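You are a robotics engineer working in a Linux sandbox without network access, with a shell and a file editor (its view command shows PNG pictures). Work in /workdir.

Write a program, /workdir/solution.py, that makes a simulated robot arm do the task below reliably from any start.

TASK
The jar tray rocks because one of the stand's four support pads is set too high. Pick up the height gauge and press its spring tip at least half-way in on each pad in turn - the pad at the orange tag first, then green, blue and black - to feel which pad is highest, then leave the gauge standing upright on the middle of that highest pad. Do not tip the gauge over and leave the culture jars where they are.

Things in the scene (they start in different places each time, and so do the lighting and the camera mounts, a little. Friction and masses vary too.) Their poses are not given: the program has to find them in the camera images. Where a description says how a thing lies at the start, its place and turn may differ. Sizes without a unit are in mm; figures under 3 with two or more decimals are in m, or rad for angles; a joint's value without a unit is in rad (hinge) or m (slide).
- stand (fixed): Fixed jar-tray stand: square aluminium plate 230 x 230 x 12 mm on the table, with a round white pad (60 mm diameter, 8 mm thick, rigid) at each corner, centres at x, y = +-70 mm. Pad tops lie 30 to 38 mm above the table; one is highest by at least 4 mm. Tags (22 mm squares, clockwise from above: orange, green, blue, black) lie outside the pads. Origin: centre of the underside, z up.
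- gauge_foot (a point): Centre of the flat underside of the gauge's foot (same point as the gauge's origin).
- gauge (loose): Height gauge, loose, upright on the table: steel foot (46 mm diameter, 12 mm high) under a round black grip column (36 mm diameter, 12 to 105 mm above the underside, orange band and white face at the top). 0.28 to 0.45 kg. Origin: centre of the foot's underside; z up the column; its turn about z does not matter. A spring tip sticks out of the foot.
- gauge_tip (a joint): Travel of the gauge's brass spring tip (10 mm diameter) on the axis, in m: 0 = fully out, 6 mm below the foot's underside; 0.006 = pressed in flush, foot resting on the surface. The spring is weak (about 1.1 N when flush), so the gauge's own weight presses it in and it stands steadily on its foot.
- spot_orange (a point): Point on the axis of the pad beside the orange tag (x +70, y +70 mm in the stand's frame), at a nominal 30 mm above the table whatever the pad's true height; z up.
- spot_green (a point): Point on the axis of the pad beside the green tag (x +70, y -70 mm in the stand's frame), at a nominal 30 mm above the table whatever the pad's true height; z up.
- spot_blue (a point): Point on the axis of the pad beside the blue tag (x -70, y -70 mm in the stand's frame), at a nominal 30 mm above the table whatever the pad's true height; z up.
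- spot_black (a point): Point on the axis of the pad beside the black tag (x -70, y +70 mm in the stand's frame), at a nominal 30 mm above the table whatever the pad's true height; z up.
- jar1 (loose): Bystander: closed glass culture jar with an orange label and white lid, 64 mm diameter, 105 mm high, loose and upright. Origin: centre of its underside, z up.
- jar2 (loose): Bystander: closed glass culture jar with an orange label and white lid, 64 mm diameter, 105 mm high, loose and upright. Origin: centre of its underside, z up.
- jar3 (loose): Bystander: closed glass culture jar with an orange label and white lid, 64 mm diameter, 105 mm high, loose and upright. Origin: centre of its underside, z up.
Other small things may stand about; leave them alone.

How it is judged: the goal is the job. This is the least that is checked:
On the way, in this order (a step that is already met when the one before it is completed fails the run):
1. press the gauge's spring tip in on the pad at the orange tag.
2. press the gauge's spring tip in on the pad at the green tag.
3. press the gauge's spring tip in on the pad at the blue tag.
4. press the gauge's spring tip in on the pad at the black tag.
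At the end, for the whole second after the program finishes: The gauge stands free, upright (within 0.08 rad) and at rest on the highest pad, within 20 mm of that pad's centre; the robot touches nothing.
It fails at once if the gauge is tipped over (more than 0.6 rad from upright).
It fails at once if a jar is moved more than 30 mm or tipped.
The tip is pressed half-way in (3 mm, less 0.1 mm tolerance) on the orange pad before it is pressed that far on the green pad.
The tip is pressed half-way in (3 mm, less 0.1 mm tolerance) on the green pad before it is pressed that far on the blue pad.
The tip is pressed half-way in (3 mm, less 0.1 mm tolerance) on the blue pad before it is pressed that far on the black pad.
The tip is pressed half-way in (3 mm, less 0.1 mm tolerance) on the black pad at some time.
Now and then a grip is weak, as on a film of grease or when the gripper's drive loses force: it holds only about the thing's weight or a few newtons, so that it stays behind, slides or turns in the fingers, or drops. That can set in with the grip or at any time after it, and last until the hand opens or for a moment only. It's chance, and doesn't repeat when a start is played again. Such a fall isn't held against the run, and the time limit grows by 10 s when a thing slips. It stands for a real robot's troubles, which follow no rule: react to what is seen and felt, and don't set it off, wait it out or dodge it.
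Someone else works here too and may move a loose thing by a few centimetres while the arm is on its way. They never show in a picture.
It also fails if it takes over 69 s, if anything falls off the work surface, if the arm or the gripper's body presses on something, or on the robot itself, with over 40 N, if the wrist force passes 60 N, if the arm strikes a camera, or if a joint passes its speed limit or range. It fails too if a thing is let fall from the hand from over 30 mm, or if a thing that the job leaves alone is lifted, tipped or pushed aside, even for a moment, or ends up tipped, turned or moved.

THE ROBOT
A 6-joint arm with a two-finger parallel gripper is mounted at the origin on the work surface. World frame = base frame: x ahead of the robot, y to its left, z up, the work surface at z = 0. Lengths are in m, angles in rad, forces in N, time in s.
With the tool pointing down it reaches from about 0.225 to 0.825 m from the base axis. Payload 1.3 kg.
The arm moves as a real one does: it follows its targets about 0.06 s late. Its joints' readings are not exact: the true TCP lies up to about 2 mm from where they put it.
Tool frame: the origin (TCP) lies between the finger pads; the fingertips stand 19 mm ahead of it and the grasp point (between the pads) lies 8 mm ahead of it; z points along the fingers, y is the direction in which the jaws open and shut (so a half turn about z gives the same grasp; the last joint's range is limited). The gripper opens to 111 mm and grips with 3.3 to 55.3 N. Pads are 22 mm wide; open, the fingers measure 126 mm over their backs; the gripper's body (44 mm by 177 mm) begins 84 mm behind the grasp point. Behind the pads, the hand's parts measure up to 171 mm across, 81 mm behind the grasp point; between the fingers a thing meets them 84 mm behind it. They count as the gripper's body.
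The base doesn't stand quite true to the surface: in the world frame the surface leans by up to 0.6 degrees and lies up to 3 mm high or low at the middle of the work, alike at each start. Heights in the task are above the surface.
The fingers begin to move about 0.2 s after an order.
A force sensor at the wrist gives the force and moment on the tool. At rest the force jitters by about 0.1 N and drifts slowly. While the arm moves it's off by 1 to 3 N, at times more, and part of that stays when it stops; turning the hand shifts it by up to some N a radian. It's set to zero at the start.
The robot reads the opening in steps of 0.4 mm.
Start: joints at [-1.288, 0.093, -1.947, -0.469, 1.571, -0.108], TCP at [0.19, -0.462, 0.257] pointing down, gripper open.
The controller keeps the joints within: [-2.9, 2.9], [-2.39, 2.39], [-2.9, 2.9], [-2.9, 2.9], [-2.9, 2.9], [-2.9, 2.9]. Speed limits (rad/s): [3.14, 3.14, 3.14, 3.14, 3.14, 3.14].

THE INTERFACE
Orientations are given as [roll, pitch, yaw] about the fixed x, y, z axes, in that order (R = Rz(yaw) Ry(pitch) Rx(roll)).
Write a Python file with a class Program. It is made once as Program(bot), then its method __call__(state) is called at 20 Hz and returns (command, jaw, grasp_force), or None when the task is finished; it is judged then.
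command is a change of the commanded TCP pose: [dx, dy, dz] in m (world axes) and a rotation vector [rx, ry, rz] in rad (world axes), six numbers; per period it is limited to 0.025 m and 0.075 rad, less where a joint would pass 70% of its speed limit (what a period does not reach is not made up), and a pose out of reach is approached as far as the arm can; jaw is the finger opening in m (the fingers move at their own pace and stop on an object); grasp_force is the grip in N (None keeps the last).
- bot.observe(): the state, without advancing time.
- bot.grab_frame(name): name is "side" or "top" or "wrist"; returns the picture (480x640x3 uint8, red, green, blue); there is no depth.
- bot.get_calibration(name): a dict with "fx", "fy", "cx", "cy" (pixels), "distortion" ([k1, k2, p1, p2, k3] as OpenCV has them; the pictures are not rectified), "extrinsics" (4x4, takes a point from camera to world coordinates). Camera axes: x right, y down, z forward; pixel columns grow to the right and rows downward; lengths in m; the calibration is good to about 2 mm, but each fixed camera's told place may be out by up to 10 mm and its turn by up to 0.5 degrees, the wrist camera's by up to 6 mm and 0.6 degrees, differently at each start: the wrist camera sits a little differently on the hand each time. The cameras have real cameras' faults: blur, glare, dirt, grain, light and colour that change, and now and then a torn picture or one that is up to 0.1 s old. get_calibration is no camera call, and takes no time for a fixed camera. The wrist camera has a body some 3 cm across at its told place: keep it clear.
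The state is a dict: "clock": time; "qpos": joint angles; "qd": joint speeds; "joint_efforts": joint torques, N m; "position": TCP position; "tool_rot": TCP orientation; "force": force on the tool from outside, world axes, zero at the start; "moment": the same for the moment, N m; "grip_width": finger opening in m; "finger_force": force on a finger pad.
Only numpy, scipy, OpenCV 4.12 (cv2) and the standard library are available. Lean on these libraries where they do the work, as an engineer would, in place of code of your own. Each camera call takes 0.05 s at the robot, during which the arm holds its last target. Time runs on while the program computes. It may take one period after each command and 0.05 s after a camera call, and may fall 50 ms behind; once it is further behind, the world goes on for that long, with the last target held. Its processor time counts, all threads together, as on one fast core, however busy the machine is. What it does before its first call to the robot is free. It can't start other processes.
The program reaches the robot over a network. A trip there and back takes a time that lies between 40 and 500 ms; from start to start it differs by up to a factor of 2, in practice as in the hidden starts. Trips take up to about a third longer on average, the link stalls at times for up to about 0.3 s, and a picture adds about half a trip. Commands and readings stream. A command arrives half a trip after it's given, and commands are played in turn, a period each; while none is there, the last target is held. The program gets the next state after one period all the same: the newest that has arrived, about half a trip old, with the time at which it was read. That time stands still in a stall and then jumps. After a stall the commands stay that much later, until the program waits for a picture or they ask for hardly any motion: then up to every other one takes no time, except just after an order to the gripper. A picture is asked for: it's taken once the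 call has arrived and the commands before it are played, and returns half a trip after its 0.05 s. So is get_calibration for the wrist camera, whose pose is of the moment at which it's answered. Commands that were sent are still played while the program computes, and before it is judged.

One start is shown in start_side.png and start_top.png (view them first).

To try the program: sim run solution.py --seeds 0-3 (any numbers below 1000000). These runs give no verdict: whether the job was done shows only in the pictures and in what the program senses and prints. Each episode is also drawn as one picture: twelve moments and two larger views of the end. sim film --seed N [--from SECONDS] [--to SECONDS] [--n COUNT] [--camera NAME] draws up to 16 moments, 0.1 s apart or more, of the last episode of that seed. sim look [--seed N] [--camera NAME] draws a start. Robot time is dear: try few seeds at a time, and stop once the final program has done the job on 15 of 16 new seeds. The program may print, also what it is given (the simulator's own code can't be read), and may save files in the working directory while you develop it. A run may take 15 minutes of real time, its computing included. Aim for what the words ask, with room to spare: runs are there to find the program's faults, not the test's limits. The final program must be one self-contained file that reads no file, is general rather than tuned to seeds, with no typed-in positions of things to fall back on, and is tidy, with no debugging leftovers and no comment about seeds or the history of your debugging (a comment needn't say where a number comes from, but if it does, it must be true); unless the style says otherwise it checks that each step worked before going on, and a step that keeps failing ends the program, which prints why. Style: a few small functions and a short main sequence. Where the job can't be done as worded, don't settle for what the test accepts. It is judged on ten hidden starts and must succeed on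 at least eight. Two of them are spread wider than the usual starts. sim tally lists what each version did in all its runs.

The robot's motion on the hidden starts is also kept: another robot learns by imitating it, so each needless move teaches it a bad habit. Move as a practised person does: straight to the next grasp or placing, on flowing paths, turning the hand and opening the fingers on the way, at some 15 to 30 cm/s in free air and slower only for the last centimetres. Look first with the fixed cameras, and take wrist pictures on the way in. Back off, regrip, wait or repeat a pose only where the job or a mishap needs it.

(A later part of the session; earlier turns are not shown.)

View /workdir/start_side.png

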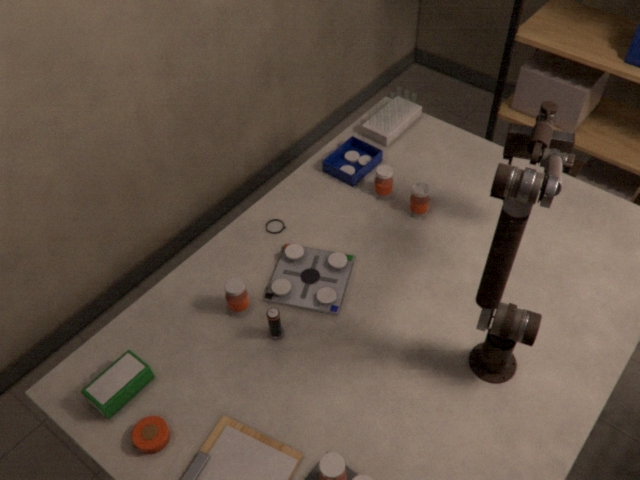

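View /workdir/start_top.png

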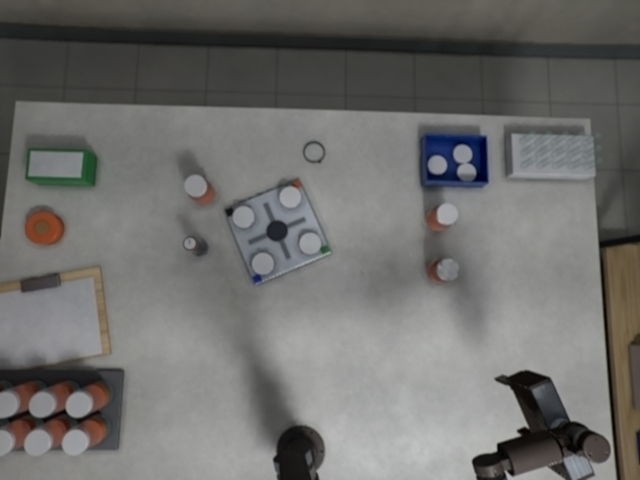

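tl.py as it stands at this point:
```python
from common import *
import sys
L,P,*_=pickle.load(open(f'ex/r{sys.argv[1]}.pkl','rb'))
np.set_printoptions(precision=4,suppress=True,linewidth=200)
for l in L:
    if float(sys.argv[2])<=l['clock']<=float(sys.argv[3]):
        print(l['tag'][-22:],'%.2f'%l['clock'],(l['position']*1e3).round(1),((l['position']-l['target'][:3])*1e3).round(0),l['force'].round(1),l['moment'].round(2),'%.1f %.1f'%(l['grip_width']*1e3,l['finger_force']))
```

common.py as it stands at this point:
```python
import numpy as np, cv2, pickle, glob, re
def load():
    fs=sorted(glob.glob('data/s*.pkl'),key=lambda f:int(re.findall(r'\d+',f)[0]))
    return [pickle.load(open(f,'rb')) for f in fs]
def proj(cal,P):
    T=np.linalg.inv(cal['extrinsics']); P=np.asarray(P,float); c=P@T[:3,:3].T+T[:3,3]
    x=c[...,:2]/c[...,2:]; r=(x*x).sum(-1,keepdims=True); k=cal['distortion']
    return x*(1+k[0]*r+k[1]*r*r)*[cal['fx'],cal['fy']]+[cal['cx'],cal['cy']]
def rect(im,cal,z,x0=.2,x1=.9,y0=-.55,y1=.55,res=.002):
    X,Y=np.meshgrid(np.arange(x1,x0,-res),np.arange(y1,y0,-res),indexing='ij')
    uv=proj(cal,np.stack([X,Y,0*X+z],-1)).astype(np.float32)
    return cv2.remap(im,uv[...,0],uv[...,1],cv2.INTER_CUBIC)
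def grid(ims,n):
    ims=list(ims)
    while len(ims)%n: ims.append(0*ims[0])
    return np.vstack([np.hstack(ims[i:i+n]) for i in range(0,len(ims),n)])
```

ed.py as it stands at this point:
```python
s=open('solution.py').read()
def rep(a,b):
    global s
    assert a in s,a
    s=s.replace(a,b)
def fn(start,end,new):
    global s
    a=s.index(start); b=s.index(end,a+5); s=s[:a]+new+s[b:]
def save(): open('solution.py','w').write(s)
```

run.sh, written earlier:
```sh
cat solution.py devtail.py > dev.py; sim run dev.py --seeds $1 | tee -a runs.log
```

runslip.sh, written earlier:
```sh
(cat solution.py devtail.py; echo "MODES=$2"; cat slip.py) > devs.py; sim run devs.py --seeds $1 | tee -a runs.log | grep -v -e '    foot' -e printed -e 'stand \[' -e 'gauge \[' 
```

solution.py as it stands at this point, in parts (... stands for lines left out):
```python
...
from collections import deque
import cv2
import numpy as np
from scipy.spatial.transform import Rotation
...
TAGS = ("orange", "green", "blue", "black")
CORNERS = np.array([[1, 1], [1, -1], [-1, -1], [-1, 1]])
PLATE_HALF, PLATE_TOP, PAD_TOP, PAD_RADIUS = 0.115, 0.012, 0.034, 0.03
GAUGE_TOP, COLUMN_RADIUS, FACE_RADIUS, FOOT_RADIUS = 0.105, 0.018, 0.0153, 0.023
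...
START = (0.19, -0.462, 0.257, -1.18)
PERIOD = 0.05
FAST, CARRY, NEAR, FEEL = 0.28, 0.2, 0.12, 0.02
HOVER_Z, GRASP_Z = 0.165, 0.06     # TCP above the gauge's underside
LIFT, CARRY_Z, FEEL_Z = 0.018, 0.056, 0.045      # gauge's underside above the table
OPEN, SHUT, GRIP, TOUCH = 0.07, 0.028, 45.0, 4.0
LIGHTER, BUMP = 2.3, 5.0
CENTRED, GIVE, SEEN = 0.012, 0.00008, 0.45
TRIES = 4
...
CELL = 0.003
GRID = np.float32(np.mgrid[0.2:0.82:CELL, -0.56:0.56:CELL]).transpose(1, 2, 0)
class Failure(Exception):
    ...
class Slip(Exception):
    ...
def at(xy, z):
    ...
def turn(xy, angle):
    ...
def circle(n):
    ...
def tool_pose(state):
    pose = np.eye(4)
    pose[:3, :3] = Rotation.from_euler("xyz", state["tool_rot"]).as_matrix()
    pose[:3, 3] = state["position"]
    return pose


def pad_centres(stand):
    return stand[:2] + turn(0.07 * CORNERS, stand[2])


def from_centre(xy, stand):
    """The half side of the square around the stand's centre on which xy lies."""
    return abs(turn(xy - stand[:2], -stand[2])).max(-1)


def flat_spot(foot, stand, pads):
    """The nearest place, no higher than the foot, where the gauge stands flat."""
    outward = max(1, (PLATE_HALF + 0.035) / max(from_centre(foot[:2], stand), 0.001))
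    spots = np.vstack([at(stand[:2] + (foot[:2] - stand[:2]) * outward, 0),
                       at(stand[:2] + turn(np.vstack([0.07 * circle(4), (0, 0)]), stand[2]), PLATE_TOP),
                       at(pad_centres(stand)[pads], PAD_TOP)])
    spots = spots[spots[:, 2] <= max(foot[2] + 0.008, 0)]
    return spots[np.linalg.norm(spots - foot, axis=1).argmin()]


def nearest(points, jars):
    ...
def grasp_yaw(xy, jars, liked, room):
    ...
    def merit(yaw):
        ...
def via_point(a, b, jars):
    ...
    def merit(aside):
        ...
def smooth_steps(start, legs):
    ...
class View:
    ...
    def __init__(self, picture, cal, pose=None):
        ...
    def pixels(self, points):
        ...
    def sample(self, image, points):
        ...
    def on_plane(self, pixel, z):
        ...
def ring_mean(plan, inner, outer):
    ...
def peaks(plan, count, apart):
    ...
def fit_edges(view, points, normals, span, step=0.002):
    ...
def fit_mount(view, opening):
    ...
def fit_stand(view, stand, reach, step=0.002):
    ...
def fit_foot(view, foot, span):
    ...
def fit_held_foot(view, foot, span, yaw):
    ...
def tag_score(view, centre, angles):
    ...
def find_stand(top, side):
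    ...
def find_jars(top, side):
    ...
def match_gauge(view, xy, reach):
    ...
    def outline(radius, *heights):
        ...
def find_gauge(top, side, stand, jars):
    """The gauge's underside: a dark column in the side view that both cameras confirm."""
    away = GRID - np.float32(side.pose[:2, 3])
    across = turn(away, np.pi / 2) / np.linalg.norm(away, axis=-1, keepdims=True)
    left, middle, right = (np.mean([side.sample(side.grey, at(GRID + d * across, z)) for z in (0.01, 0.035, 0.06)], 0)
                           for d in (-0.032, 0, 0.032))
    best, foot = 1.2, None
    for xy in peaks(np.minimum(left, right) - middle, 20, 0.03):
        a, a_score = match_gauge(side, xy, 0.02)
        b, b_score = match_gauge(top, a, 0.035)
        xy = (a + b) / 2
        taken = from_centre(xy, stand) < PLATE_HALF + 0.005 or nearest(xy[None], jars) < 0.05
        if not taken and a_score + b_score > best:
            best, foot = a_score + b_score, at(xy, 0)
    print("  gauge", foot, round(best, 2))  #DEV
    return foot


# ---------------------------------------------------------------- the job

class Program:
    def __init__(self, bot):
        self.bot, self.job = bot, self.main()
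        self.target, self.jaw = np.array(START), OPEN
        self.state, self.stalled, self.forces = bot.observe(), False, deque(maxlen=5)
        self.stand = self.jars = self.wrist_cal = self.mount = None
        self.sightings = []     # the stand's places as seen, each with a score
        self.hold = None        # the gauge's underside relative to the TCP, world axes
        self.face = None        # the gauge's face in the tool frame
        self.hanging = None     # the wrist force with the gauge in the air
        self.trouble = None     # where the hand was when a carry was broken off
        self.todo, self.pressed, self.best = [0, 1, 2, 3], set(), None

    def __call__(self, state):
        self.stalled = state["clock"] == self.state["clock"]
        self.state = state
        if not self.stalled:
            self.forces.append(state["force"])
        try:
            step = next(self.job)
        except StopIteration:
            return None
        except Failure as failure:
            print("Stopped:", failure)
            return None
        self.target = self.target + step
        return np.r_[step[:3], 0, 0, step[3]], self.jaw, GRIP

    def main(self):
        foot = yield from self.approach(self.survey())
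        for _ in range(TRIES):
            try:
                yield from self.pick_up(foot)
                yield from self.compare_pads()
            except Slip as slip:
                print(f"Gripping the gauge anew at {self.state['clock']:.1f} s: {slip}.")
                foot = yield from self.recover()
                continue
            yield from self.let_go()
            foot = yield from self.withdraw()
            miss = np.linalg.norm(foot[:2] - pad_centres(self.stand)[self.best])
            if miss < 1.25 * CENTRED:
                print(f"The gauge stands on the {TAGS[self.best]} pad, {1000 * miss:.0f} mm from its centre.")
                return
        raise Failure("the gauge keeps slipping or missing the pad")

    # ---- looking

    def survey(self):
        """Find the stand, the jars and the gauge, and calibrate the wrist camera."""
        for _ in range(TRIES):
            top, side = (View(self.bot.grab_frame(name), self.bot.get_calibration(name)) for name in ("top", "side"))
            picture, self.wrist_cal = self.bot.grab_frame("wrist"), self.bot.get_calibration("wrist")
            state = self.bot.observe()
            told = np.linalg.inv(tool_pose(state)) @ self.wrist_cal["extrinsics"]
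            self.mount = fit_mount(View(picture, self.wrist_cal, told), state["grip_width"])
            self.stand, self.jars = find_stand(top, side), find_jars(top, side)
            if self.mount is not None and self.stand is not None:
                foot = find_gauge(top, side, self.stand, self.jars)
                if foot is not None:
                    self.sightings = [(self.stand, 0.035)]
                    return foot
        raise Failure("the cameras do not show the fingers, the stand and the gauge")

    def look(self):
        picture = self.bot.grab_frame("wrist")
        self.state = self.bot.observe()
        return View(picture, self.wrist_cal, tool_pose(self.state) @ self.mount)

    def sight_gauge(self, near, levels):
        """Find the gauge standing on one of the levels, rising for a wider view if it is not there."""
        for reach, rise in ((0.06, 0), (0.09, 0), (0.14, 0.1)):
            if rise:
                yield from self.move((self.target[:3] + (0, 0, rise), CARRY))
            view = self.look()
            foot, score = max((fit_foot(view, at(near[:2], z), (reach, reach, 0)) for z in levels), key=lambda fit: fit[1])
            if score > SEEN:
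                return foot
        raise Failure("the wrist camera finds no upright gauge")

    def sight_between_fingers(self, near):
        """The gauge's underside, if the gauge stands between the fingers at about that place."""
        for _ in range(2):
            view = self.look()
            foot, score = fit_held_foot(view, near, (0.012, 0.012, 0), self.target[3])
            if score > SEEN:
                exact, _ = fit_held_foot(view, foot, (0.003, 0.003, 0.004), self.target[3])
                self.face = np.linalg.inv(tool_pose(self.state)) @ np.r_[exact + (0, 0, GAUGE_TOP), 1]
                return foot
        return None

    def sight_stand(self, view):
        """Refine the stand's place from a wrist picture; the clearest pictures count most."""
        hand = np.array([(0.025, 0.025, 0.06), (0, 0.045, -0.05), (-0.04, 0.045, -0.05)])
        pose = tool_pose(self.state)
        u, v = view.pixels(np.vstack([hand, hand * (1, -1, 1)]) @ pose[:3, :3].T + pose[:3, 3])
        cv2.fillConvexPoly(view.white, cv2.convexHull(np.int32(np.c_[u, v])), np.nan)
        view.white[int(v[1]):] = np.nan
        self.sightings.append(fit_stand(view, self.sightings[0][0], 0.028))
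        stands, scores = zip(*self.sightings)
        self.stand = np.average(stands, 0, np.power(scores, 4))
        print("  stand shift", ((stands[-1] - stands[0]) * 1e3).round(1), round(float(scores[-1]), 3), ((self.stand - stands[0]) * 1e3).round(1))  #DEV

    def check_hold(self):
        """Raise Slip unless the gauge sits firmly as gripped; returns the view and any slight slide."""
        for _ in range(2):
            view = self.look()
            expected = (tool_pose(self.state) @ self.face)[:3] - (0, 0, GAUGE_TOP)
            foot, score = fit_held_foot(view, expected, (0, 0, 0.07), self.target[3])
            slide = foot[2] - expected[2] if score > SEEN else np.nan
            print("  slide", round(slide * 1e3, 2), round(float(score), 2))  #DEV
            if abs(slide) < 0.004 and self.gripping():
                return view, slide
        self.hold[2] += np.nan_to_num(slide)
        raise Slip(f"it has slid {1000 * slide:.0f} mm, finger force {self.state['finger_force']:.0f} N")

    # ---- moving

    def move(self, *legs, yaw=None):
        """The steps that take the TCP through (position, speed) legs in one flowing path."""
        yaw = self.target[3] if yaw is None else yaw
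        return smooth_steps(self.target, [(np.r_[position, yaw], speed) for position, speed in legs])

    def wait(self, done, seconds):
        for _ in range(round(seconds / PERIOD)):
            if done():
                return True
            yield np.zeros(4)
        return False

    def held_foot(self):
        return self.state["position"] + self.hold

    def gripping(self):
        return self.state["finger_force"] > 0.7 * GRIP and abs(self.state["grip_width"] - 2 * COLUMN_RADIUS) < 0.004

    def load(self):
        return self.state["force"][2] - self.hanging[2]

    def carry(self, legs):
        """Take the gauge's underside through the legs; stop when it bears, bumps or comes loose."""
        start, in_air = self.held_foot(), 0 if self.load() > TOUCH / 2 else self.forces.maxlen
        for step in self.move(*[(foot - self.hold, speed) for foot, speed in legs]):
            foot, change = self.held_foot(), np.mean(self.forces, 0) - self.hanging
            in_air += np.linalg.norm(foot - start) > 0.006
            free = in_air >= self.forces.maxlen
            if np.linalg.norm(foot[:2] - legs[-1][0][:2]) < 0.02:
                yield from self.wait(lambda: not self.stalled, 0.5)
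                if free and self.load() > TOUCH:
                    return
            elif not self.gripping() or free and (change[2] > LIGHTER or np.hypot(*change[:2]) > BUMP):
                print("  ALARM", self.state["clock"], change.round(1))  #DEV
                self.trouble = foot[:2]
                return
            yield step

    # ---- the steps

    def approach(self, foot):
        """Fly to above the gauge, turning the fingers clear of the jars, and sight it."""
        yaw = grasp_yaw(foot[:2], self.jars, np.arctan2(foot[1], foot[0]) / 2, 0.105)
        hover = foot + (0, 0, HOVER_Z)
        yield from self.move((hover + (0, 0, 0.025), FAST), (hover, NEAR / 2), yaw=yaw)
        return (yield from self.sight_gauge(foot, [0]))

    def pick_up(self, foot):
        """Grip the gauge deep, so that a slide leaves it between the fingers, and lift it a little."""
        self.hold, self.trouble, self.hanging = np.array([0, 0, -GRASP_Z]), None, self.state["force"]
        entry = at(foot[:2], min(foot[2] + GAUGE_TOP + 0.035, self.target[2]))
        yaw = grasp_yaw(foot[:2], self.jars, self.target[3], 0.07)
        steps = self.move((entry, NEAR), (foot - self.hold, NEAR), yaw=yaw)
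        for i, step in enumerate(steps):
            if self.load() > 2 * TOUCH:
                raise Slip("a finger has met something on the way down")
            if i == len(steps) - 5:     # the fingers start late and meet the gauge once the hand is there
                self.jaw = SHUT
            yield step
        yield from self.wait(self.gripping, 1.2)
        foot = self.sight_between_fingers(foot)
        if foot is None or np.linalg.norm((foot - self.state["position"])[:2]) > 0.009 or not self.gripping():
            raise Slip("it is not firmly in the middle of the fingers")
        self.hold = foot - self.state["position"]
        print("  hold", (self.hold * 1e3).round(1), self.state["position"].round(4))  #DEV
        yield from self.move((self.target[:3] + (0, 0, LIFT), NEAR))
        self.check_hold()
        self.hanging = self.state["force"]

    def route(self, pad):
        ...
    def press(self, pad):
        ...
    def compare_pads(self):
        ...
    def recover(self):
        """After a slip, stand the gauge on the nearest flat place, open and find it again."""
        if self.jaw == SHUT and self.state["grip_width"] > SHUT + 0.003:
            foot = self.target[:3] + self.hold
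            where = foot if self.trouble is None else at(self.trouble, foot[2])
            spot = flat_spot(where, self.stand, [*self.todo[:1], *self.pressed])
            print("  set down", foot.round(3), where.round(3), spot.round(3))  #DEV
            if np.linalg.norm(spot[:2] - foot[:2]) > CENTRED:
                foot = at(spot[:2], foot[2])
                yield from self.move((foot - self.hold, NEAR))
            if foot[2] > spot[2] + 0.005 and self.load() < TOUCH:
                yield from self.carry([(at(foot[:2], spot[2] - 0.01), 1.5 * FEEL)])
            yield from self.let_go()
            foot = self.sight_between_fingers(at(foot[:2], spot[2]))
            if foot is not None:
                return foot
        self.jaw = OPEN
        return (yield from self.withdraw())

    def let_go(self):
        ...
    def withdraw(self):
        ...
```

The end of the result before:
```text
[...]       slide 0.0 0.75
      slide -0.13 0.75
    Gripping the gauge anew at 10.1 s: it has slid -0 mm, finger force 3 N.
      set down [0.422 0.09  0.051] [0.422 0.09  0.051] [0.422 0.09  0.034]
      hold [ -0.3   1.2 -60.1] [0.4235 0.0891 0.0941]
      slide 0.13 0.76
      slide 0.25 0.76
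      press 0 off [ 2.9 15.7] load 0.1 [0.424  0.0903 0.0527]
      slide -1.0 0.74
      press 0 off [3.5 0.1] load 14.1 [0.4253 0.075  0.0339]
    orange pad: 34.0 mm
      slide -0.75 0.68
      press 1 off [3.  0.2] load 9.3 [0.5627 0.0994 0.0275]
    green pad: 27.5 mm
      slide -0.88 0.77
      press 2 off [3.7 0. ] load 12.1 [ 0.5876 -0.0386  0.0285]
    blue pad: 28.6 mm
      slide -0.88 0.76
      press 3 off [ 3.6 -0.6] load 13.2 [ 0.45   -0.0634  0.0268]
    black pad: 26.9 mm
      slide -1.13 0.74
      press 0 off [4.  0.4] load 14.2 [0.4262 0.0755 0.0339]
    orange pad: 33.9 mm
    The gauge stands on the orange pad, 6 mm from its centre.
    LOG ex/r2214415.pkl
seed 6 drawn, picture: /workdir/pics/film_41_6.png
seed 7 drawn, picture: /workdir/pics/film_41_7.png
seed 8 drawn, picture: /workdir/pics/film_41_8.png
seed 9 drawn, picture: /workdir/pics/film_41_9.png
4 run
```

```bash
cd /workdir; sim film --seed 6 --from 12.1 --to 16.6 --n 16 --camera wrist; sim film --seed 7 --from 14.5 --to 17.5 --n 16 --camera wrist; python3 tl.py 2214394 14.3 16.3;python3 tl.py 2214481 12.1 14.1
```

```text
picture: /workdir/pics/part_2_6.png
picture: /workdir/pics/part_3_7.png
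mpare_pads/press/carry 14.34 [653.8  -7.8  93.4] [ 3. -0.  3.] [-3.2 -0.1  4.5] [0.11 0.56 0.05] 35.1 45.0
mpare_pads/press/carry 14.39 [653.8  -7.8  93.4] [ 3. -0.  2.] [-2.8  0.   4.8] [0.08 0.45 0.04] 35.1 45.0
mpare_pads/press/carry 14.43 [653.8  -7.8  93.4] [ 3. -0. -0.] [-2.7 -0.1  4.8] [0.1  0.41 0.04] 35.1 45.0
mpare_pads/press/carry 14.49 [653.8  -7.8  93.4] [ 3. -0. -3.] [-2.5 -0.2  4.8] [0.08 0.35 0.05] 35.1 45.0
mpare_pads/press/carry 14.54 [653.7  -7.9  93.4] [ 3. -0. -6.] [-0.  -0.1  4.4] [ 0.04 -0.12  0.03] 35.1 45.0
mpare_pads/press/carry 14.59 [653.4  -7.9  93.4] [  4.  -1. -10.] [2.3 0.1 5.2] [-0.01 -0.51  0.02] 35.1 45.0
mpare_pads/press/carry 14.64 [651.7  -7.8  93.3] [  4.  -1. -14.] [0.7 0.6 2.7] [-0.01 -0.42  0.02] 35.1 45.0
mpare_pads/press/carry 14.69 [649.2  -7.8  93.4] [  5.  -1. -17.] [ 0.3  0.4 -0.2] [-0.02 -0.34  0.  ] 35.1 45.0
mpare_pads/press/carry 14.74 [646.2  -7.4  94.2] [  7.  -2. -19.] [-1.   0.2 -4.2] [ 0.02 -0.07  0.02] 35.1 45.0
mpare_pads/press/carry 14.79 [643.5  -7.   97.1] [ 11.  -2. -18.] [-1.1  1.  -4.3] [ 0.03 -0.04  0.03] 35.1 45.0
mpare_pads/press/carry 14.84 [640.9  -6.5 102.2] [ 16.  -3. -14.] [ 1.1  0.3 -4. ] [ 0.   -0.1   0.01] 35.1 45.0
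mpare_pads/press/carry 14.89 [636.7  -5.8 107.2] [21. -4. -9.] [ 0.2  0.5 -2. ] [ 0.03 -0.14  0.02] 35.5 45.0
mpare_pads/press/carry 14.94 [630.7  -4.8 110.7] [24. -4. -6.] [-0.6 -0.2  1.3] [ 0.05 -0.01  0.01] 35.5 45.0
mpare_pads/press/carry 14.99 [623.8  -3.8 113.8] [27. -5. -3.] [-2.  -0.1  0.6] [ 0.02 -0.    0.  ] 35.5 45.0
recover 15.04 [615.1  -3.2 115. ] [18. -4. -2.] [-0.9 -0.1  0.6] [0.05 0.01 0.01] 35.5 45.0
recover 15.37 [595.4   8.  114.3] [-2.  7. -3.] [-0.3  0.7 -3.7] [0.11 0.01 0.02] 33.6 45.0
recover 15.42 [595.3   6.1 114.3] [-3.  5. -3.] [-1.1  0.7 -4.2] [0.05 0.07 0.02] 33.6 44.1
recover 15.47 [595.5   4.3 114.7] [-3.  4. -2.] [-0.6  1.  -3.8] [ 0.03 -0.01  0.01] 33.6 44.1
recover 15.52 [595.4   2.9 114.7] [-5.  2. -2.] [-1.3  0.7 -3.7] [0.05 0.05 0.03] 33.6 44.1
recover 15.57 [595.4   1.9 114.6] [-8.  2. -2.] [-1.9  0.2 -4.2] [0.04 0.06 0.01] 33.6 44.1
recover 15.62 [596.7   1.2 115.6] [-10.   2.  -1.] [-2.5  0.1 -5.7] [0.05 0.15 0.01] 33.6 44.1
recover 15.66 [599.1   0.7 117.8] [-12.   2.   1.] [-2.6 -0.5 -4.5] [0.06 0.11 0.01] 33.6 44.1
recover 15.72 [604.3  -0.1 121.8] [-12.   2.   5.] [ 0.2  0.3 -3.9] [ 0.05  0.05 -0.  ] 33.6 44.1
recover 15.77 [609.   -0.8 123.1] [-12.   2.   6.] [ 0.3  0.2 -2.5] [ 0.05 -0.01  0.02] 33.6 44.2
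recover 15.82 [613.1  -1.3 122.4] [-14.   2.   6.] [-0.7  0.4 -3.8] [0.05 0.06 0.02] 33.6 44.1
recover 15.87 [617.2  -1.8 121.1] [-15.   3.   4.] [-1.4  1.4 -3.6] [0.05 0.1  0.02] 33.6 44.1
recover 15.92 [622.2  -2.5 120.6] [-15.   3.   4.] [-1.1  0.8 -4.3] [0.06 0.1  0.01] 33.6 44.1
recover 15.96 [626.9  -3.1 120.8] [-14.   3.   4.] [-2.5 -0.6 -1.3] [0.08 0.27 0.  ] 33.6 44.1
recover 16.01 [632.3  -3.7 121.6] [-12.   3.   5.] [-5.1  1.3  0.2] [0.1  0.64 0.  ] 33.6 43.9
recover 16.07 [638.5  -5.1 121.9] [-9.  2.  5.] [-1.2 -0.1 -2.5] [ 0.01 -0.02  0.01] 33.6 44.2
recover 16.12 [642.7  -6.  121.9] [-7.  1.  5.] [-1.3  1.  -1.8] [0.06 0.1  0.03] 33.6 44.1
recover 16.17 [646.3  -6.5 121.8] [-4.  1.  5.] [-2.6  1.2 -0. ] [0.07 0.24 0.02] 33.6 44.1
recover 16.22 [649.2  -6.9 121.8] [-2.  1.  5.] [-1.6  0.4 -0.8] [0.07 0.29 0.01] 33.6 44.1
recover 16.27 [651.3  -7.2 121.7] [0. 0. 5.] [-1.7  1.1  0.3] [0.08 0.35 0.01] 33.6 44.1
mpare_pads/press/carry 12.11 [ 602.  -139.4   93.6] [  3.   5. -16.] [-1.  -1.1 -1.8] [-0.06 -0.2  -0.05] 35.1 45.0
mpare_pads/press/carry 12.16 [ 599.5 -138.6   94.6] [  4.   9. -18.] [-2.   0.3 -4.8] [ 0.05  0.08 -0.03] 35.1 45.0
mpare_pads/press/carry 12.21 [ 598.9 -138.5   98.5] [  8.  14. -16.] [-1.6  0.6 -4.8] [ 0.08  0.04 -0.05] 35.1 45.0
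mpare_pads/press/carry 12.22 [ 598.9 -138.7  100.5] [ 14.  19. -15.] [-1.6  0.4 -4.6] [ 0.06  0.04 -0.05] 35.1 45.0
mpare_pads/press/carry 12.22 [ 598.9 -138.7  100.5] [ 20.  26. -16.] [-1.6  0.4 -4.6] [ 0.06  0.04 -0.05] 35.1 45.0
mpare_pads/press/carry 12.22 [ 598.9 -138.7  100.5] [ 27.  32. -16.] [-1.6  0.4 -4.6] [ 0.06  0.04 -0.05] 35.1 45.0
mpare_pads/press/carry 12.41 [ 593.2 -149.9  115.3] [28. 28. -1.] [-1.6  0.7 -1.6] [ 0.2  -0.   -0.05] 35.5 45.0
mpare_pads/press/carry 12.46 [ 591.2 -154.1  115.4] [33. 31. -1.] [ 0.6 -0.5 -1.1] [-0.   -0.12 -0.03] 35.5 45.0
mpare_pads/press/carry 12.51 [ 586.8 -156.6  116.3] [36. 36. -0.] [-0.1  0.8 -1.9] [ 0.24 -0.04 -0.05] 35.5 45.0
mpare_pads/press/carry 12.56 [ 581.2 -158.9  116.7] [37. 40.  0.] [-0.5  2.1 -1.6] [ 0.27 -0.1  -0.03] 35.5 45.0
mpare_pads/press/carry 12.61 [ 574.2 -164.8  116.6] [37. 41. -0.] [ 0.8  0.8 -2.7] [ 0.57 -0.04  0.02] 35.5 45.0
mpare_pads/press/carry 12.66 [ 565.7 -175.6  116.1] [35. 37. -0.] [-1.9 -1.  -0.6] [ 0.01  0.02 -0.04] 35.5 45.0
mpare_pads/press/carry 12.71 [ 558.1 -185.4  116.7] [34. 34.  0.] [-3.7 -0.5 -2.5] [ 0.01 -0.   -0.04] 35.5 45.0
mpare_pads/press/carry 12.76 [ 550.  -194.6  116.4] [32. 30.  1.] [-2.4 -1.1 -1.1] [ 0.05  0.04 -0.02] 35.5 45.0
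mpare_pads/press/carry 12.81 [ 540.3 -204.2  114.7] [27. 25.  0.] [-3.6 -0.1 -4.5] [ 0.04  0.07 -0.05] 35.1 45.0
mpare_pads/press/carry 12.85 [ 532.7 -212.4  114. ] [22. 20.  1.] [-4.8 -1.8 -5.2] [-0.32  0.36 -0.06] 35.1 45.0
mpare_pads/press/carry 12.91 [ 528.1 -216.2  114.8] [20. 19.  3.] [ 0.9  0.6 -4.6] [ 0.4  -0.42 -0.06] 35.1 45.0
mpare_pads/press/carry 12.95 [ 525.6 -217.4  115.6] [19. 19.  6.] [ 2.7  1.  -4.9] [ 0.61 -1.11 -0.03] 35.1 45.0
mpare_pads/press/carry 13.01 [ 523.6 -217.4  116.5] [18. 20.  8.] [ 5.1  3.9 -5.4] [ 0.86 -1.58  0.07] 35.1 44.9
mpare_pads/press/carry 13.06 [ 520.9 -219.3  116.6] [16. 18. 10.] [ 4.6  6.7 -2.2] [ 2.08 -1.36  0.03] 35.5 45.0
mpare_pads/press/carry 13.11 [ 517.2 -223.   115.6] [12. 15. 11.] [ 4.4  5.  -1.9] [ 1.28 -1.43 -0.  ] 35.1 44.9
mpare_pads/press/carry 13.16 [ 515.  -225.9  114.8] [10. 12. 11.] [ 4.7  6.  -2.2] [ 1.45 -1.41  0.02] 35.1 44.9
mpare_pads/press/carry 13.21 [ 513.4 -228.1  114.2] [ 8. 10. 12.] [ 5.1  4.3 -3.1] [ 1.16 -1.44  0.01] 35.1 44.9
mpare_pads/press/carry 13.26 [ 512.6 -228.9  113.9] [ 7.  9. 13.] [ 4.1  4.1 -3.3] [ 1.24 -1.41  0.03] 35.1 44.9
mpare_pads/press/carry 13.31 [ 512.7 -229.1  113.8] [ 7.  9. 14.] [ 4.   4.3 -2.1] [ 1.31 -1.33  0.06] 35.1 44.9
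mpare_pads/press/carry 13.36 [ 513.  -229.8  113.5] [ 8.  8. 14.] [ 4.2  3.5 -1.5] [ 1.12 -1.37  0.04] 35.1 44.9
mpare_pads/press/carry 13.41 [ 513.2 -230.5  113. ] [ 8.  7. 15.] [ 3.9  3.3 -1.3] [ 1.   -1.4   0.01] 35.1 44.9
mpare_pads/press/carry 13.46 [ 513.4 -231.1  112.4] [ 8.  7. 15.] [ 4.3  3.1 -1.4] [ 0.92 -1.43 -0.  ] 35.1 44.9
mpare_pads/press/carry 13.51 [ 513.5 -231.7  111.8] [ 8.  6. 16.] [ 4.3  3.4 -1.3] [ 0.84 -1.45  0.01] 35.1 44.9
mpare_pads/press/carry 13.56 [ 513.6 -232.1  111.1] [ 8.  6. 16.] [ 4.6  2.6 -1. ] [ 0.78 -1.48 -0.  ] 35.1 44.9
mpare_pads/press/carry 13.61 [ 513.7 -232.5  110.3] [ 9.  5. 16.] [ 4.6  2.6 -0.8] [ 0.73 -1.5  -0.01] 35.1 44.9
mpare_pads/press/carry 13.66 [ 513.8 -232.8  109.5] [ 9.  5. 16.] [ 4.7  2.  -0.6] [ 0.66 -1.52 -0.03] 35.1 44.8
mpare_pads/press/carry 13.70 [ 513.8 -233.1  108.8] [ 9.  5. 17.] [ 4.9  1.7 -1.5] [ 0.61 -1.55 -0.01] 35.1 44.8
recover 13.76 [ 513.3 -233.5  107.5] [ 8.  4. 15.] [2.9 2.2 1.4] [ 0.76 -1.12  0.03] 35.1 44.9
```

View /workdir/pics/part_2_6.png

View /workdir/pics/part_3_7.png

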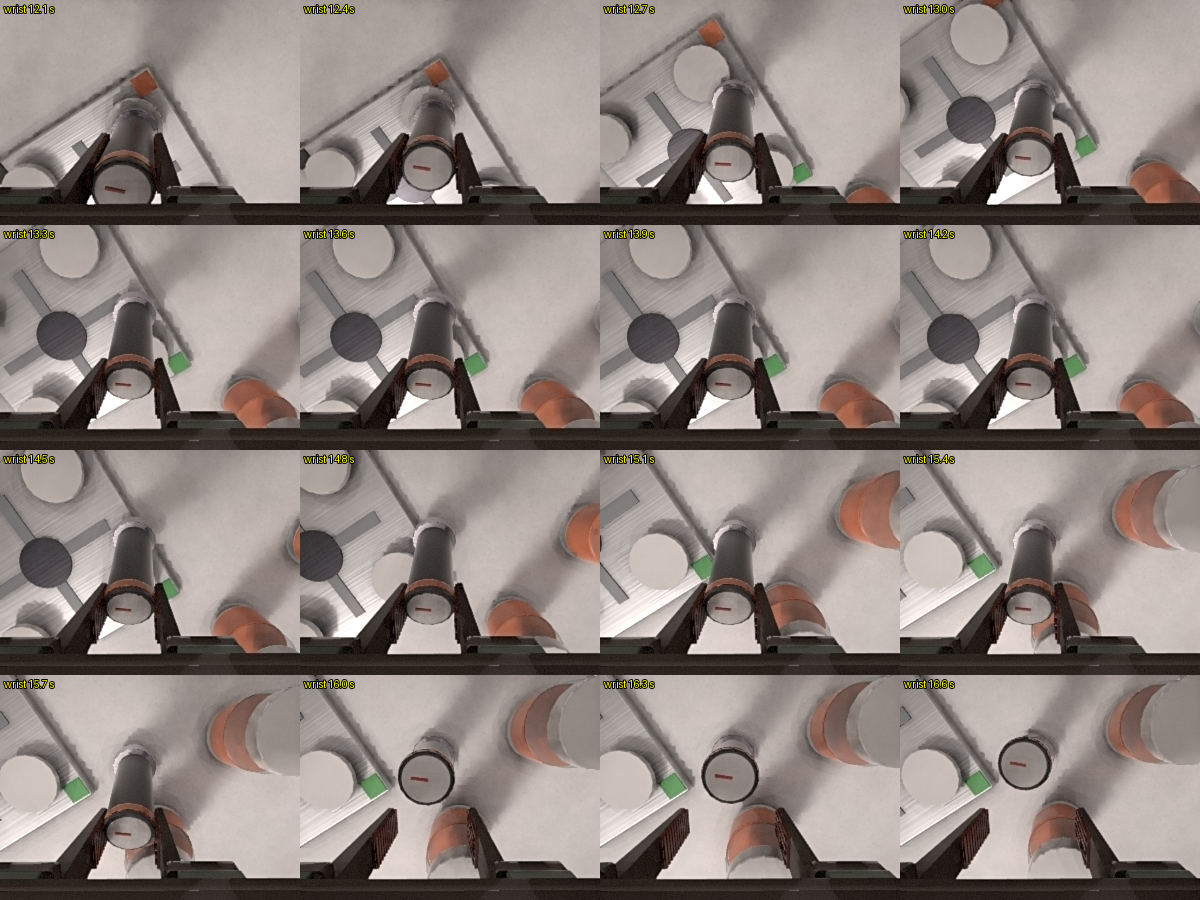

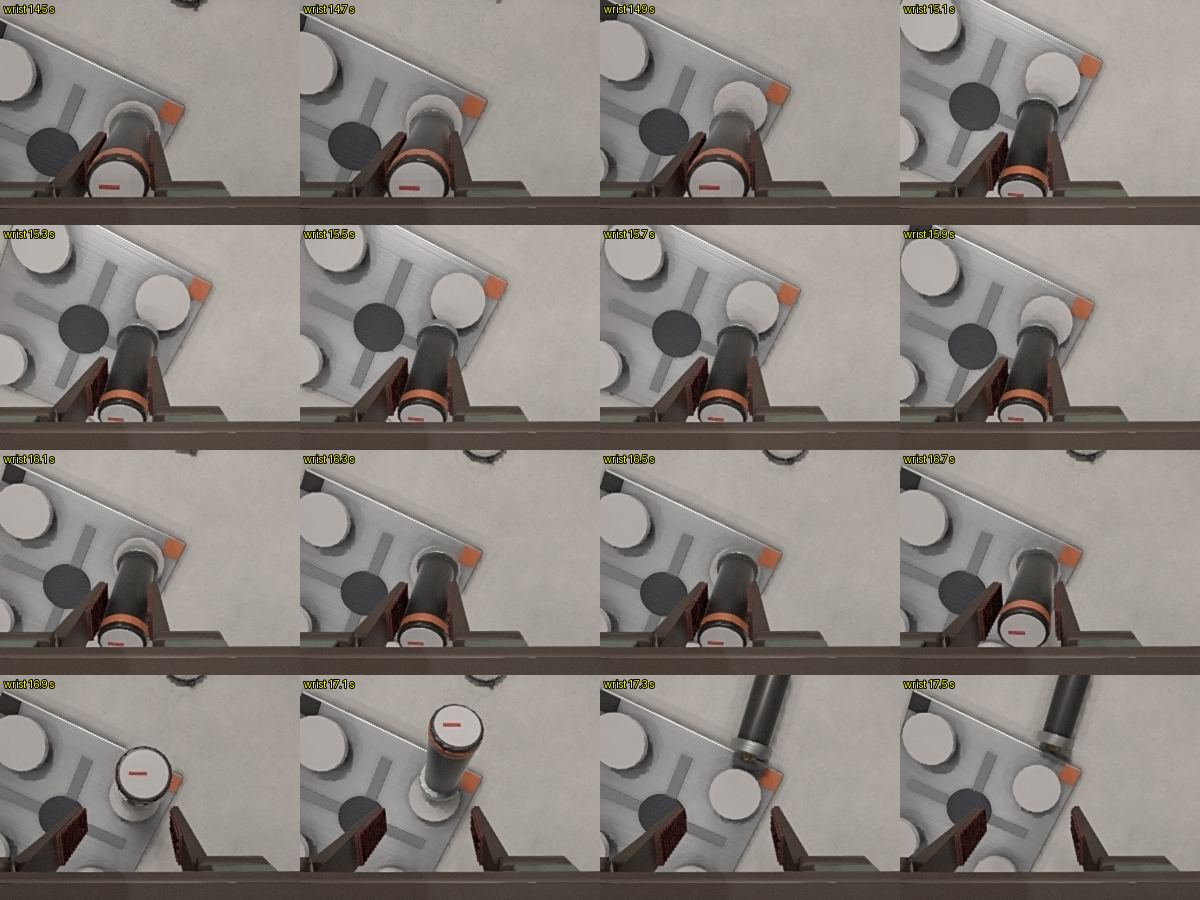

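```bash
cd /workdir; python3 - <<'E'
from common import *
for f in sorted(glob.glob('ex/r2211*.pkl')):
    L=pickle.load(open(f,'rb'))[0]
    i=[k for k,l in enumerate(L) if 'carry' in l['tag']][0]; M=np.array([l['moment'][:2] for l in L])
    m=np.array([np.hypot(*(M[k-4:k+1].mean(0)-M[i+1])) for k in range(i,len(L)) if 'carry' in L[k]['tag'] and L[k-4]['position'][2]>.101 and L[k]['position'][2]>.105])
    print(f,np.sort(m)[-3:].round(2))
E
sed -n '1,60p' solution.py; grep -n "def flat_spot" -A10 solution.py
```

```text
ex/r2211113.pkl [0.18 0.19 0.2 ]
ex/r2211145.pkl [0.24 0.25 0.28]
ex/r2211160.pkl [0.11 0.11 0.13]
ex/r2211163.pkl [0.16 0.16 0.16]
ex/r2211411.pkl [0.09 0.09 0.1 ]
ex/r2211441.pkl [0.14 0.14 0.14]
ex/r2211450.pkl [0.1  0.1  0.11]
ex/r2211474.pkl [0.1  0.1  0.11]
"""Feel the stand's four pads with the height gauge and leave it on the highest one.

The fixed cameras give a first map, the wrist camera refines it on the way in, and a pad's
height is where the gauge's foot comes to rest on it. All motions are generators that yield
one command per period.
"""
from collections import deque

import cv2
import numpy as np
from scipy.spatial.transform import Rotation

# The scene's dimensions. The pads are listed in the order in which they are pressed.
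TAGS = ("orange", "green", "blue", "black")
CORNERS = np.array([[1, 1], [1, -1], [-1, -1], [-1, 1]])
PLATE_HALF, PLATE_TOP, PAD_TOP, PAD_RADIUS = 0.115, 0.012, 0.034, 0.03
GAUGE_TOP, COLUMN_RADIUS, FACE_RADIUS, FOOT_RADIUS = 0.105, 0.018, 0.0153, 0.023

# The robot's start (position and yaw of the commanded pose) and how it moves.
START = (0.19, -0.462, 0.257, -1.18)
PERIOD = 0.05
FAST, CARRY, NEAR, FEEL = 0.28, 0.2, 0.12, 0.02
HOVER_Z, GRASP_Z = 0.165, 0.06     # TCP above the gauge's underside
LIFT, CARRY_Z, FEEL_Z = 0.018, 0.056, 0.045      # gauge's underside above the table
OPEN, SHUT, GRIP, TOUCH = 0.07, 0.028, 45.0, 4.0
LIGHTER, BUMP = 2.3, 5.0
CENTRED, GIVE, SEEN = 0.012, 0.00008, 0.45
TRIES = 4

# The part of the table that is searched.
CELL = 0.003
GRID = np.float32(np.mgrid[0.2:0.82:CELL, -0.56:0.56:CELL]).transpose(1, 2, 0)


class Failure(Exception):
    """The job cannot go on."""


class Slip(Exception):
    """The gauge is not held as it should be."""


# ---------------------------------------------------------------- geometry

def at(xy, z):
    xy = np.asarray(xy)
    return np.concatenate([xy, np.full_like(xy[..., :1], z)], -1)


def turn(xy, angle):
    c, s = np.cos(angle), np.sin(angle)
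    return xy @ np.array([[c, s], [-s, c]])


def circle(n):
    angles = np.arange(n) * 2 * np.pi / n
    return np.c_[np.cos(angles), np.sin(angles)]


def tool_pose(state):
76:def flat_spot(foot, stand, pads):
77-    """The nearest place, no higher than the foot, where the gauge stands flat."""
78-    outward = max(1, (PLATE_HALF + 0.035) / max(from_centre(foot[:2], stand), 0.001))
79-    spots = np.vstack([at(stand[:2] + (foot[:2] - stand[:2]) * outward, 0),
80-                       at(stand[:2] + turn(np.vstack([0.07 * circle(4), (0, 0)]), stand[2]), PLATE_TOP),
81-                       at(pad_centres(stand)[pads], PAD_TOP)])
82-    spots = spots[spots[:, 2] <= max(foot[2] + 0.008, 0)]
83-    return spots[np.linalg.norm(spots - foot, axis=1).argmin()]
84-
85-
86-def nearest(points, jars):
```

```bash
cd /workdir; python3 - <<'E'
from ed import *
fn("# The robot's start","# The part of the table",'''# How the robot moves.
START = (0.19, -0.462, 0.257, -1.18)                # the commanded x, y, z and yaw at the start
PERIOD = 0.05
FAST, CARRY, NEAR, FEEL = 0.28, 0.2, 0.12, 0.02     # speeds, m/s
HOVER_Z, GRASP_Z = 0.165, 0.06                      # the TCP above the gauge's underside
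LIFT, CARRY_Z, FEEL_Z = 0.018, 0.056, 0.045         # the gauge's underside above the table
OPEN, SHUT, GRIP = 0.07, 0.028, 45.0                # finger openings, m, and the grip, N

# What it takes as a sign.
TOUCH = 4.0         # N: far more than the tip's spring gives, so the foot itself bears
LIGHTER = 2.1       # N: the gauge's weight has left the fingers
BUMP = 0.6          # N m: the gauge has run into something
GIVE = 0.00008      # m/N: a pad reads this much lower under load
CENTRED = 0.012     # m from a pad's centre
SEEN = 0.45         # least edge score of the gauge's face
TRIES = 5

''')
fn("def flat_spot(","def nearest(",'''def flat_spot(xy, stand, pads):
    """The nearest place where the gauge stands flat: on the table, the plate or one of the pads."""
    out = from_centre(xy, stand)
    if out > PLATE_HALF:
        return at(stand[:2] + (xy - stand[:2]) * max(1, (PLATE_HALF + 0.035) / out), 0)
    gaps = stand[:2] + turn(np.vstack([0.07 * circle(4), (0, 0)]), stand[2])
    spots = [at(pad, PAD_TOP) for pad in pad_centres(stand)[pads] if np.linalg.norm(pad - xy) < PAD_RADIUS]
    return min([*spots, *at(gaps, PLATE_TOP)], key=lambda spot: np.linalg.norm(spot[:2] - xy))


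''')
rep("""            where = foot if self.trouble is None else at(self.trouble, foot[2])
            spot = flat_spot(where, self.stand,""","""            spot = flat_spot(foot[:2] if self.trouble is None else self.trouble, self.stand,""")
rep("foot.round(3), where.round(3), spot","foot.round(3), self.trouble, spot")
rep('self.forces.append(state["force"])','self.recent.append(wrench(state))')
rep("self.state, self.stalled, self.forces = bot.observe(), False, deque(maxlen=5)","self.state, self.stalled = bot.observe(), False\n        self.recent = deque(maxlen=5)   # the last wrist readings")
rep("def pad_centres(",'''def wrench(state):
    return np.r_[state["force"], state["moment"]]


def pad_centres(''')
rep('None, self.state["force"]\n','None, wrench(self.state)\n')
rep('self.hanging = self.state["force"]','self.hanging = wrench(self.state)')
rep("# the wrist force with","# the wrist reading with")
fn("    def carry(self","    # ---- the steps",'''    def carry(self, legs):
        """Take the gauge's underside through the legs; stop when it bears, bumps or comes loose."""
        start = self.held_foot()
        unloading = self.recent.maxlen if self.load() > TOUCH / 2 else 0    # readings still to pass over
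        for step in self.move(*[(foot - self.hold, speed) for foot, speed in legs]):
            landing = np.linalg.norm((self.held_foot() - legs[-1][0])[:2]) < 0.02
            if landing:
                yield from self.wait(lambda: not self.stalled, 0.5)
            if unloading and not self.stalled and np.linalg.norm(self.held_foot() - start) > 0.006:
                unloading -= 1
            change = np.mean(self.recent, 0) - self.hanging
            upset = change[2] > LIGHTER or np.hypot(*change[3:5]) > BUMP
            if landing and not unloading and self.load() > TOUCH:
                return
            if not landing and (upset and not unloading or not self.gripping()):
                print("  ALARM", self.state["clock"], change.round(1))  #DEV
                self.trouble = self.held_foot()[:2]
                return
            yield step

''')
rep('''raise Slip(f"it has slid {1000 * slide:.0f} mm, finger force {self.state['finger_force']:.0f} N")''',
'''seen = f"it has slid {1000 * abs(slide):.0f} mm" if score > SEEN else "it is out of place"
        raise Slip(f"{seen}, finger force {self.state['finger_force']:.0f} N")''')
save()
E
sh runslip.sh 6-7 "{(.501,-.142):(5.6,.35,'grease'),(.59,.07):(7.9,99,'drive')}" | grep -v -e '    held' -e 'stand shift' -e 'press '; sh run.sh 11-16 | grep -v -e '    held' -e '    foot' -e drawn -e printed -e '^      slide' -e 'stand shift'
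```

```text
seed 6: ran (34.41 s, 0.18 s of it while the program computed)
  peaks (forces smoothed over 0.04 s; joint_speed as a share of its limit): {'wrist_N': 8.68, 'joint_speed': 0.44}
    MODE (5.6, 0.35, 'grease')
      hold [ -0.7   0.1 -60.7] [0.5284 0.2392 0.0607]
      slide 0.0 0.75
      slide -0.5 0.78
      slide -0.88 0.78
    orange pad: 32.6 mm
      ALARM 12.6583 [ 1.1  0.4  2.3  0.2 -0.1  0. ]
      slide -38.38 0.64
      slide -39.5 0.58
    Gripping the gauge anew at 13.0 s: it has slid 40 mm, finger force 45 N.
      set down [ 0.536 -0.206  0.016] [ 0.56490612 -0.17548939] [ 0.554 -0.188  0.012]
      hold [ -1.1   0.2 -60.9] [ 0.5757 -0.1848  0.0729]
      slide 0.38 0.73
      slide -0.88 0.7
    green pad: 29.7 mm
      slide -0.5 0.71
    blue pad: 36.1 mm
      slide 1.13 0.71
    black pad: 30.4 mm
      slide 1.0 0.79
    orange pad: 32.0 mm
      slide 1.5 0.71
    blue pad: 37.3 mm
    The gauge stands on the blue pad, 3 mm from its centre.
    LOG ex/r2215850.pkl
seed 7: ran (29.66 s, 0.08 s of it while the program computed)
  peaks (forces smoothed over 0.04 s; joint_speed as a share of its limit): {'wrist_N': 6.0, 'joint_speed': 0.27}
    MODE (7.9, 99, 'drive')
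      hold [  0.1   0.6 -60.6] [0.4512 0.2842 0.0606]
      slide 0.63 0.84
      slide 0.63 0.86
      slide 0.0 0.84
    orange pad: 33.0 mm
      slide -0.13 0.85
    green pad: 31.3 mm
      ALARM 14.6167 [-0.5  0.3  7.7  0.   0.1 -0. ]
      slide -0.63 0.8
      slide -9.5 0.61
    Gripping the gauge anew at 14.8 s: it has slid 10 mm, finger force 0 N.
      set down [0.512 0.015 0.028] [0.51277777 0.01418792] [0.512 0.014 0.034]
      hold [ -0.2   0.1 -60.8] [0.5152 0.0142 0.0948]
      slide 0.0 0.85
      slide -0.88 0.84
    blue pad: 38.7 mm
      slide -0.5 0.83
    black pad: 33.5 mm
      slide 1.13 0.84
    orange pad: 34.6 mm
      slide 0.75 0.83
    blue pad: 38.5 mm
    The gauge stands on the blue pad, 3 mm from its centre.
    LOG ex/r2215831.pkl
seed 6 drawn, picture: /workdir/pics/film_43_6.png
seed 7 drawn, picture: /workdir/pics/film_43_7.png
2 run
seed 11: ran (23.2 s, 0.17 s of it while the program computed)
  peaks (forces smoothed over 0.04 s; joint_speed as a share of its limit): {'wrist_N': 9.45, 'joint_speed': 0.26}
      stand [0.5484 0.0378 3.3336] 1.3 0.17
      gauge [0.44531627 0.22442335 0.        ] 1.61
      hold [ -0.4   0.5 -60.6] [0.4462 0.2243 0.0606]
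      press 0 off [ 0.4 -2. ] load 0.1 [ 0.5056 -0.046   0.0518]
      press 0 off [ 3.3 -0.4] load 12.5 [ 0.5089 -0.0444  0.0321]
    orange pad: 33.4 mm
      press 1 off [3.1 0.6] load 10.6 [0.4814 0.0938 0.0316]
    green pad: 32.5 mm
      press 2 off [ 4.8 -1. ] load 9.8 [0.6204 0.1189 0.0375]
    blue pad: 37.8 mm
      press 3 off [ 2.9 -0.5] load 8.8 [ 0.6452 -0.018   0.033 ]
    black pad: 34.2 mm
      press 2 off [3.  0.6] load 10.2 [0.6186 0.1205 0.0374]
    blue pad: 38.0 mm
    The gauge stands on the blue pad, 2 mm from its centre.
    LOG ex/r2216207.pkl
seed 12: ran (24.09 s, 0.18 s of it while the program computed)
  peaks (forces smoothed over 0.04 s; joint_speed as a share of its limit): {'wrist_N': 8.95, 'joint_speed': 0.29}
      stand [0.5817 0.0143 4.2586] 1.91 0.2
      gauge [0.51589523 0.24779558 0.        ] 1.72
      hold [ -0.6  -0.2 -60.7] [0.5149 0.2405 0.0607]
      press 0 off [4.2 4.8] load -0.5 [ 0.6178 -0.0783  0.0517]
      press 0 off [ 2.1 -1.8] load 8.8 [ 0.6164 -0.0844  0.0329]
    orange pad: 33.2 mm
      press 1 off [ 4.  -0.3] load 13.3 [ 0.4927 -0.0219  0.0314]
    green pad: 31.8 mm
      press 2 off [5.3 0.1] load 11.1 [0.5547 0.1037 0.038 ]
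    blue pad: 38.0 mm
      press 3 off [ 3.9 -0.1] load 10.4 [0.6791 0.0421 0.0317]
    black pad: 31.7 mm
      press 2 off [4.  0.7] load 11.6 [0.5533 0.1041 0.038 ]
    blue pad: 38.2 mm
    The gauge stands on the blue pad, 3 mm from its centre.
    LOG ex/r2216218.pkl
seed 13: ran (25.3 s, 0.17 s of it while the program computed)
  peaks (forces smoothed over 0.04 s; joint_speed as a share of its limit): {'wrist_N': 10.32, 'joint_speed': 0.24}; upsets: ['gauge was moved 32 mm at 3.2 s']
      stand [ 0.6063 -0.1023  4.7822] 1.95 0.2
      gauge [0.59429306 0.28201893 0.        ] 1.7
      hold [ -1.9   0.2 -60.7] [0.5797 0.2516 0.0607]
      press 0 off [-2.8  1.8] load -0.2 [ 0.672  -0.1693  0.0515]
      press 0 off [ 4.4 -0.6] load 6.3 [ 0.6787 -0.1716  0.0391]
    orange pad: 39.1 mm
      press 1 off [2.4 0.5] load 11.6 [ 0.5382 -0.1812  0.0325]
    green pad: 33.2 mm
      press 2 off [3.7 0.6] load 8.8 [ 0.5286 -0.0421  0.0308]
    blue pad: 31.2 mm
      press 3 off [ 4.1 -0. ] load 11.1 [ 0.6685 -0.033   0.0319]
    black pad: 32.1 mm
      press 0 off [ 4.3 -0.3] load 13.1 [ 0.6785 -0.1728  0.039 ]
    orange pad: 39.0 mm
    The gauge stands on the orange pad, 4 mm from its centre.
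    LOG ex/r2216227.pkl
seed 14: ran (24.02 s, 0.17 s of it while the program computed)
  peaks (forces smoothed over 0.04 s; joint_speed as a share of its limit): {'wrist_N': 9.33, 'joint_speed': 0.23}
      stand [ 0.5454 -0.0305  2.2689] 1.85 0.2
      gauge [0.63249932 0.2010094  0.        ] 1.75
      hold [ -0.8  -0.4 -60.8] [0.6319 0.1969 0.0608]
      press 0 off [5.1 2.2] load -0.2 [ 0.4545 -0.0279  0.053 ]
      press 0 off [ 1.7 -0.5] load 11.0 [ 0.4522 -0.0308  0.0308]
    orange pad: 31.8 mm
      press 1 off [ 4.9 -0.7] load 12.4 [0.5627 0.0591 0.0376]
    green pad: 37.6 mm
      press 2 off [ 3.2 -0.8] load 10.4 [ 0.651  -0.0484  0.0317]
    blue pad: 32.2 mm
      press 3 off [ 3.2 -0.7] load 12.3 [ 0.544  -0.1379  0.0313]
    black pad: 32.0 mm
      press 1 off [ 3.9 -0.5] load 11.7 [0.5618 0.0595 0.0376]
    green pad: 37.9 mm
    The gauge stands on the green pad, 3 mm from its centre.
    LOG ex/r2216226.pkl
seed 15: ran (24.79 s, 0.22 s of it while the program computed)
  peaks (forces smoothed over 0.04 s; joint_speed as a share of its limit): {'wrist_N': 8.88, 'joint_speed': 0.25}
      stand [ 0.6101 -0.0554  3.4208] 1.8 0.18
      gauge [0.50995674 0.32152301 0.        ] 1.77
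      hold [  0.7   0.1 -60.7] [0.5153 0.3158 0.0607]
      press 0 off [-4.9  4. ] load -0.2 [ 0.5576 -0.1423  0.0513]
      press 0 off [ 3.9 -1.5] load 11.5 [ 0.5667 -0.1475  0.0332]
    orange pad: 33.7 mm
      press 1 off [4.1 0.4] load 12.3 [ 0.5282 -0.0113  0.0386]
    green pad: 38.9 mm
      press 2 off [ 3.6 -0.2] load 7.4 [0.6622 0.0267 0.0326]
    blue pad: 32.8 mm
      press 3 off [ 3.1 -0.4] load 8.4 [ 0.7002 -0.108   0.0337]
    black pad: 33.8 mm
      press 1 off [ 3.  -2.4] load 8.9 [ 0.5269 -0.0141  0.0386]
    green pad: 39.0 mm
    The gauge stands on the green pad, 2 mm from its centre.
    LOG ex/r2216526.pkl
seed 16: ran (23.7 s, 0.23 s of it while the program computed)
  peaks (forces smoothed over 0.04 s; joint_speed as a share of its limit): {'wrist_N': 9.03, 'joint_speed': 0.24}; upsets: ['gauge was moved 20 mm at 3.1 s']
      stand [ 0.5877 -0.0114  5.3233] 1.92 0.2
      gauge [0.53861848 0.23054306 0.        ] 1.81
      hold [ -0.4   0.4 -60.7] [0.5554 0.234  0.0607]
      press 0 off [ 0.4 -5.9] load 0.6 [ 0.6973 -0.0306  0.0515]
      press 0 off [ 3.  -3.3] load 9.9 [ 0.6999 -0.0243  0.0318]
    orange pad: 32.2 mm
      press 1 off [ 7.9 -2. ] load 12.1 [ 0.5858 -0.1017  0.0327]
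    green pad: 33.0 mm
      press 2 off [ 3.7 -0.6] load 13.4 [0.5013 0.0129 0.0382]
    blue pad: 38.6 mm
      press 3 off [ 4.8 -0.3] load 8.5 [0.6156 0.0933 0.032 ]
    black pad: 32.2 mm
      press 2 off [3.3 0. ] load 13.5 [0.4996 0.0132 0.0382]
    blue pad: 38.9 mm
    The gauge stands on the blue pad, 2 mm from its centre.
    LOG ex/r2216550.pkl
6 run
```

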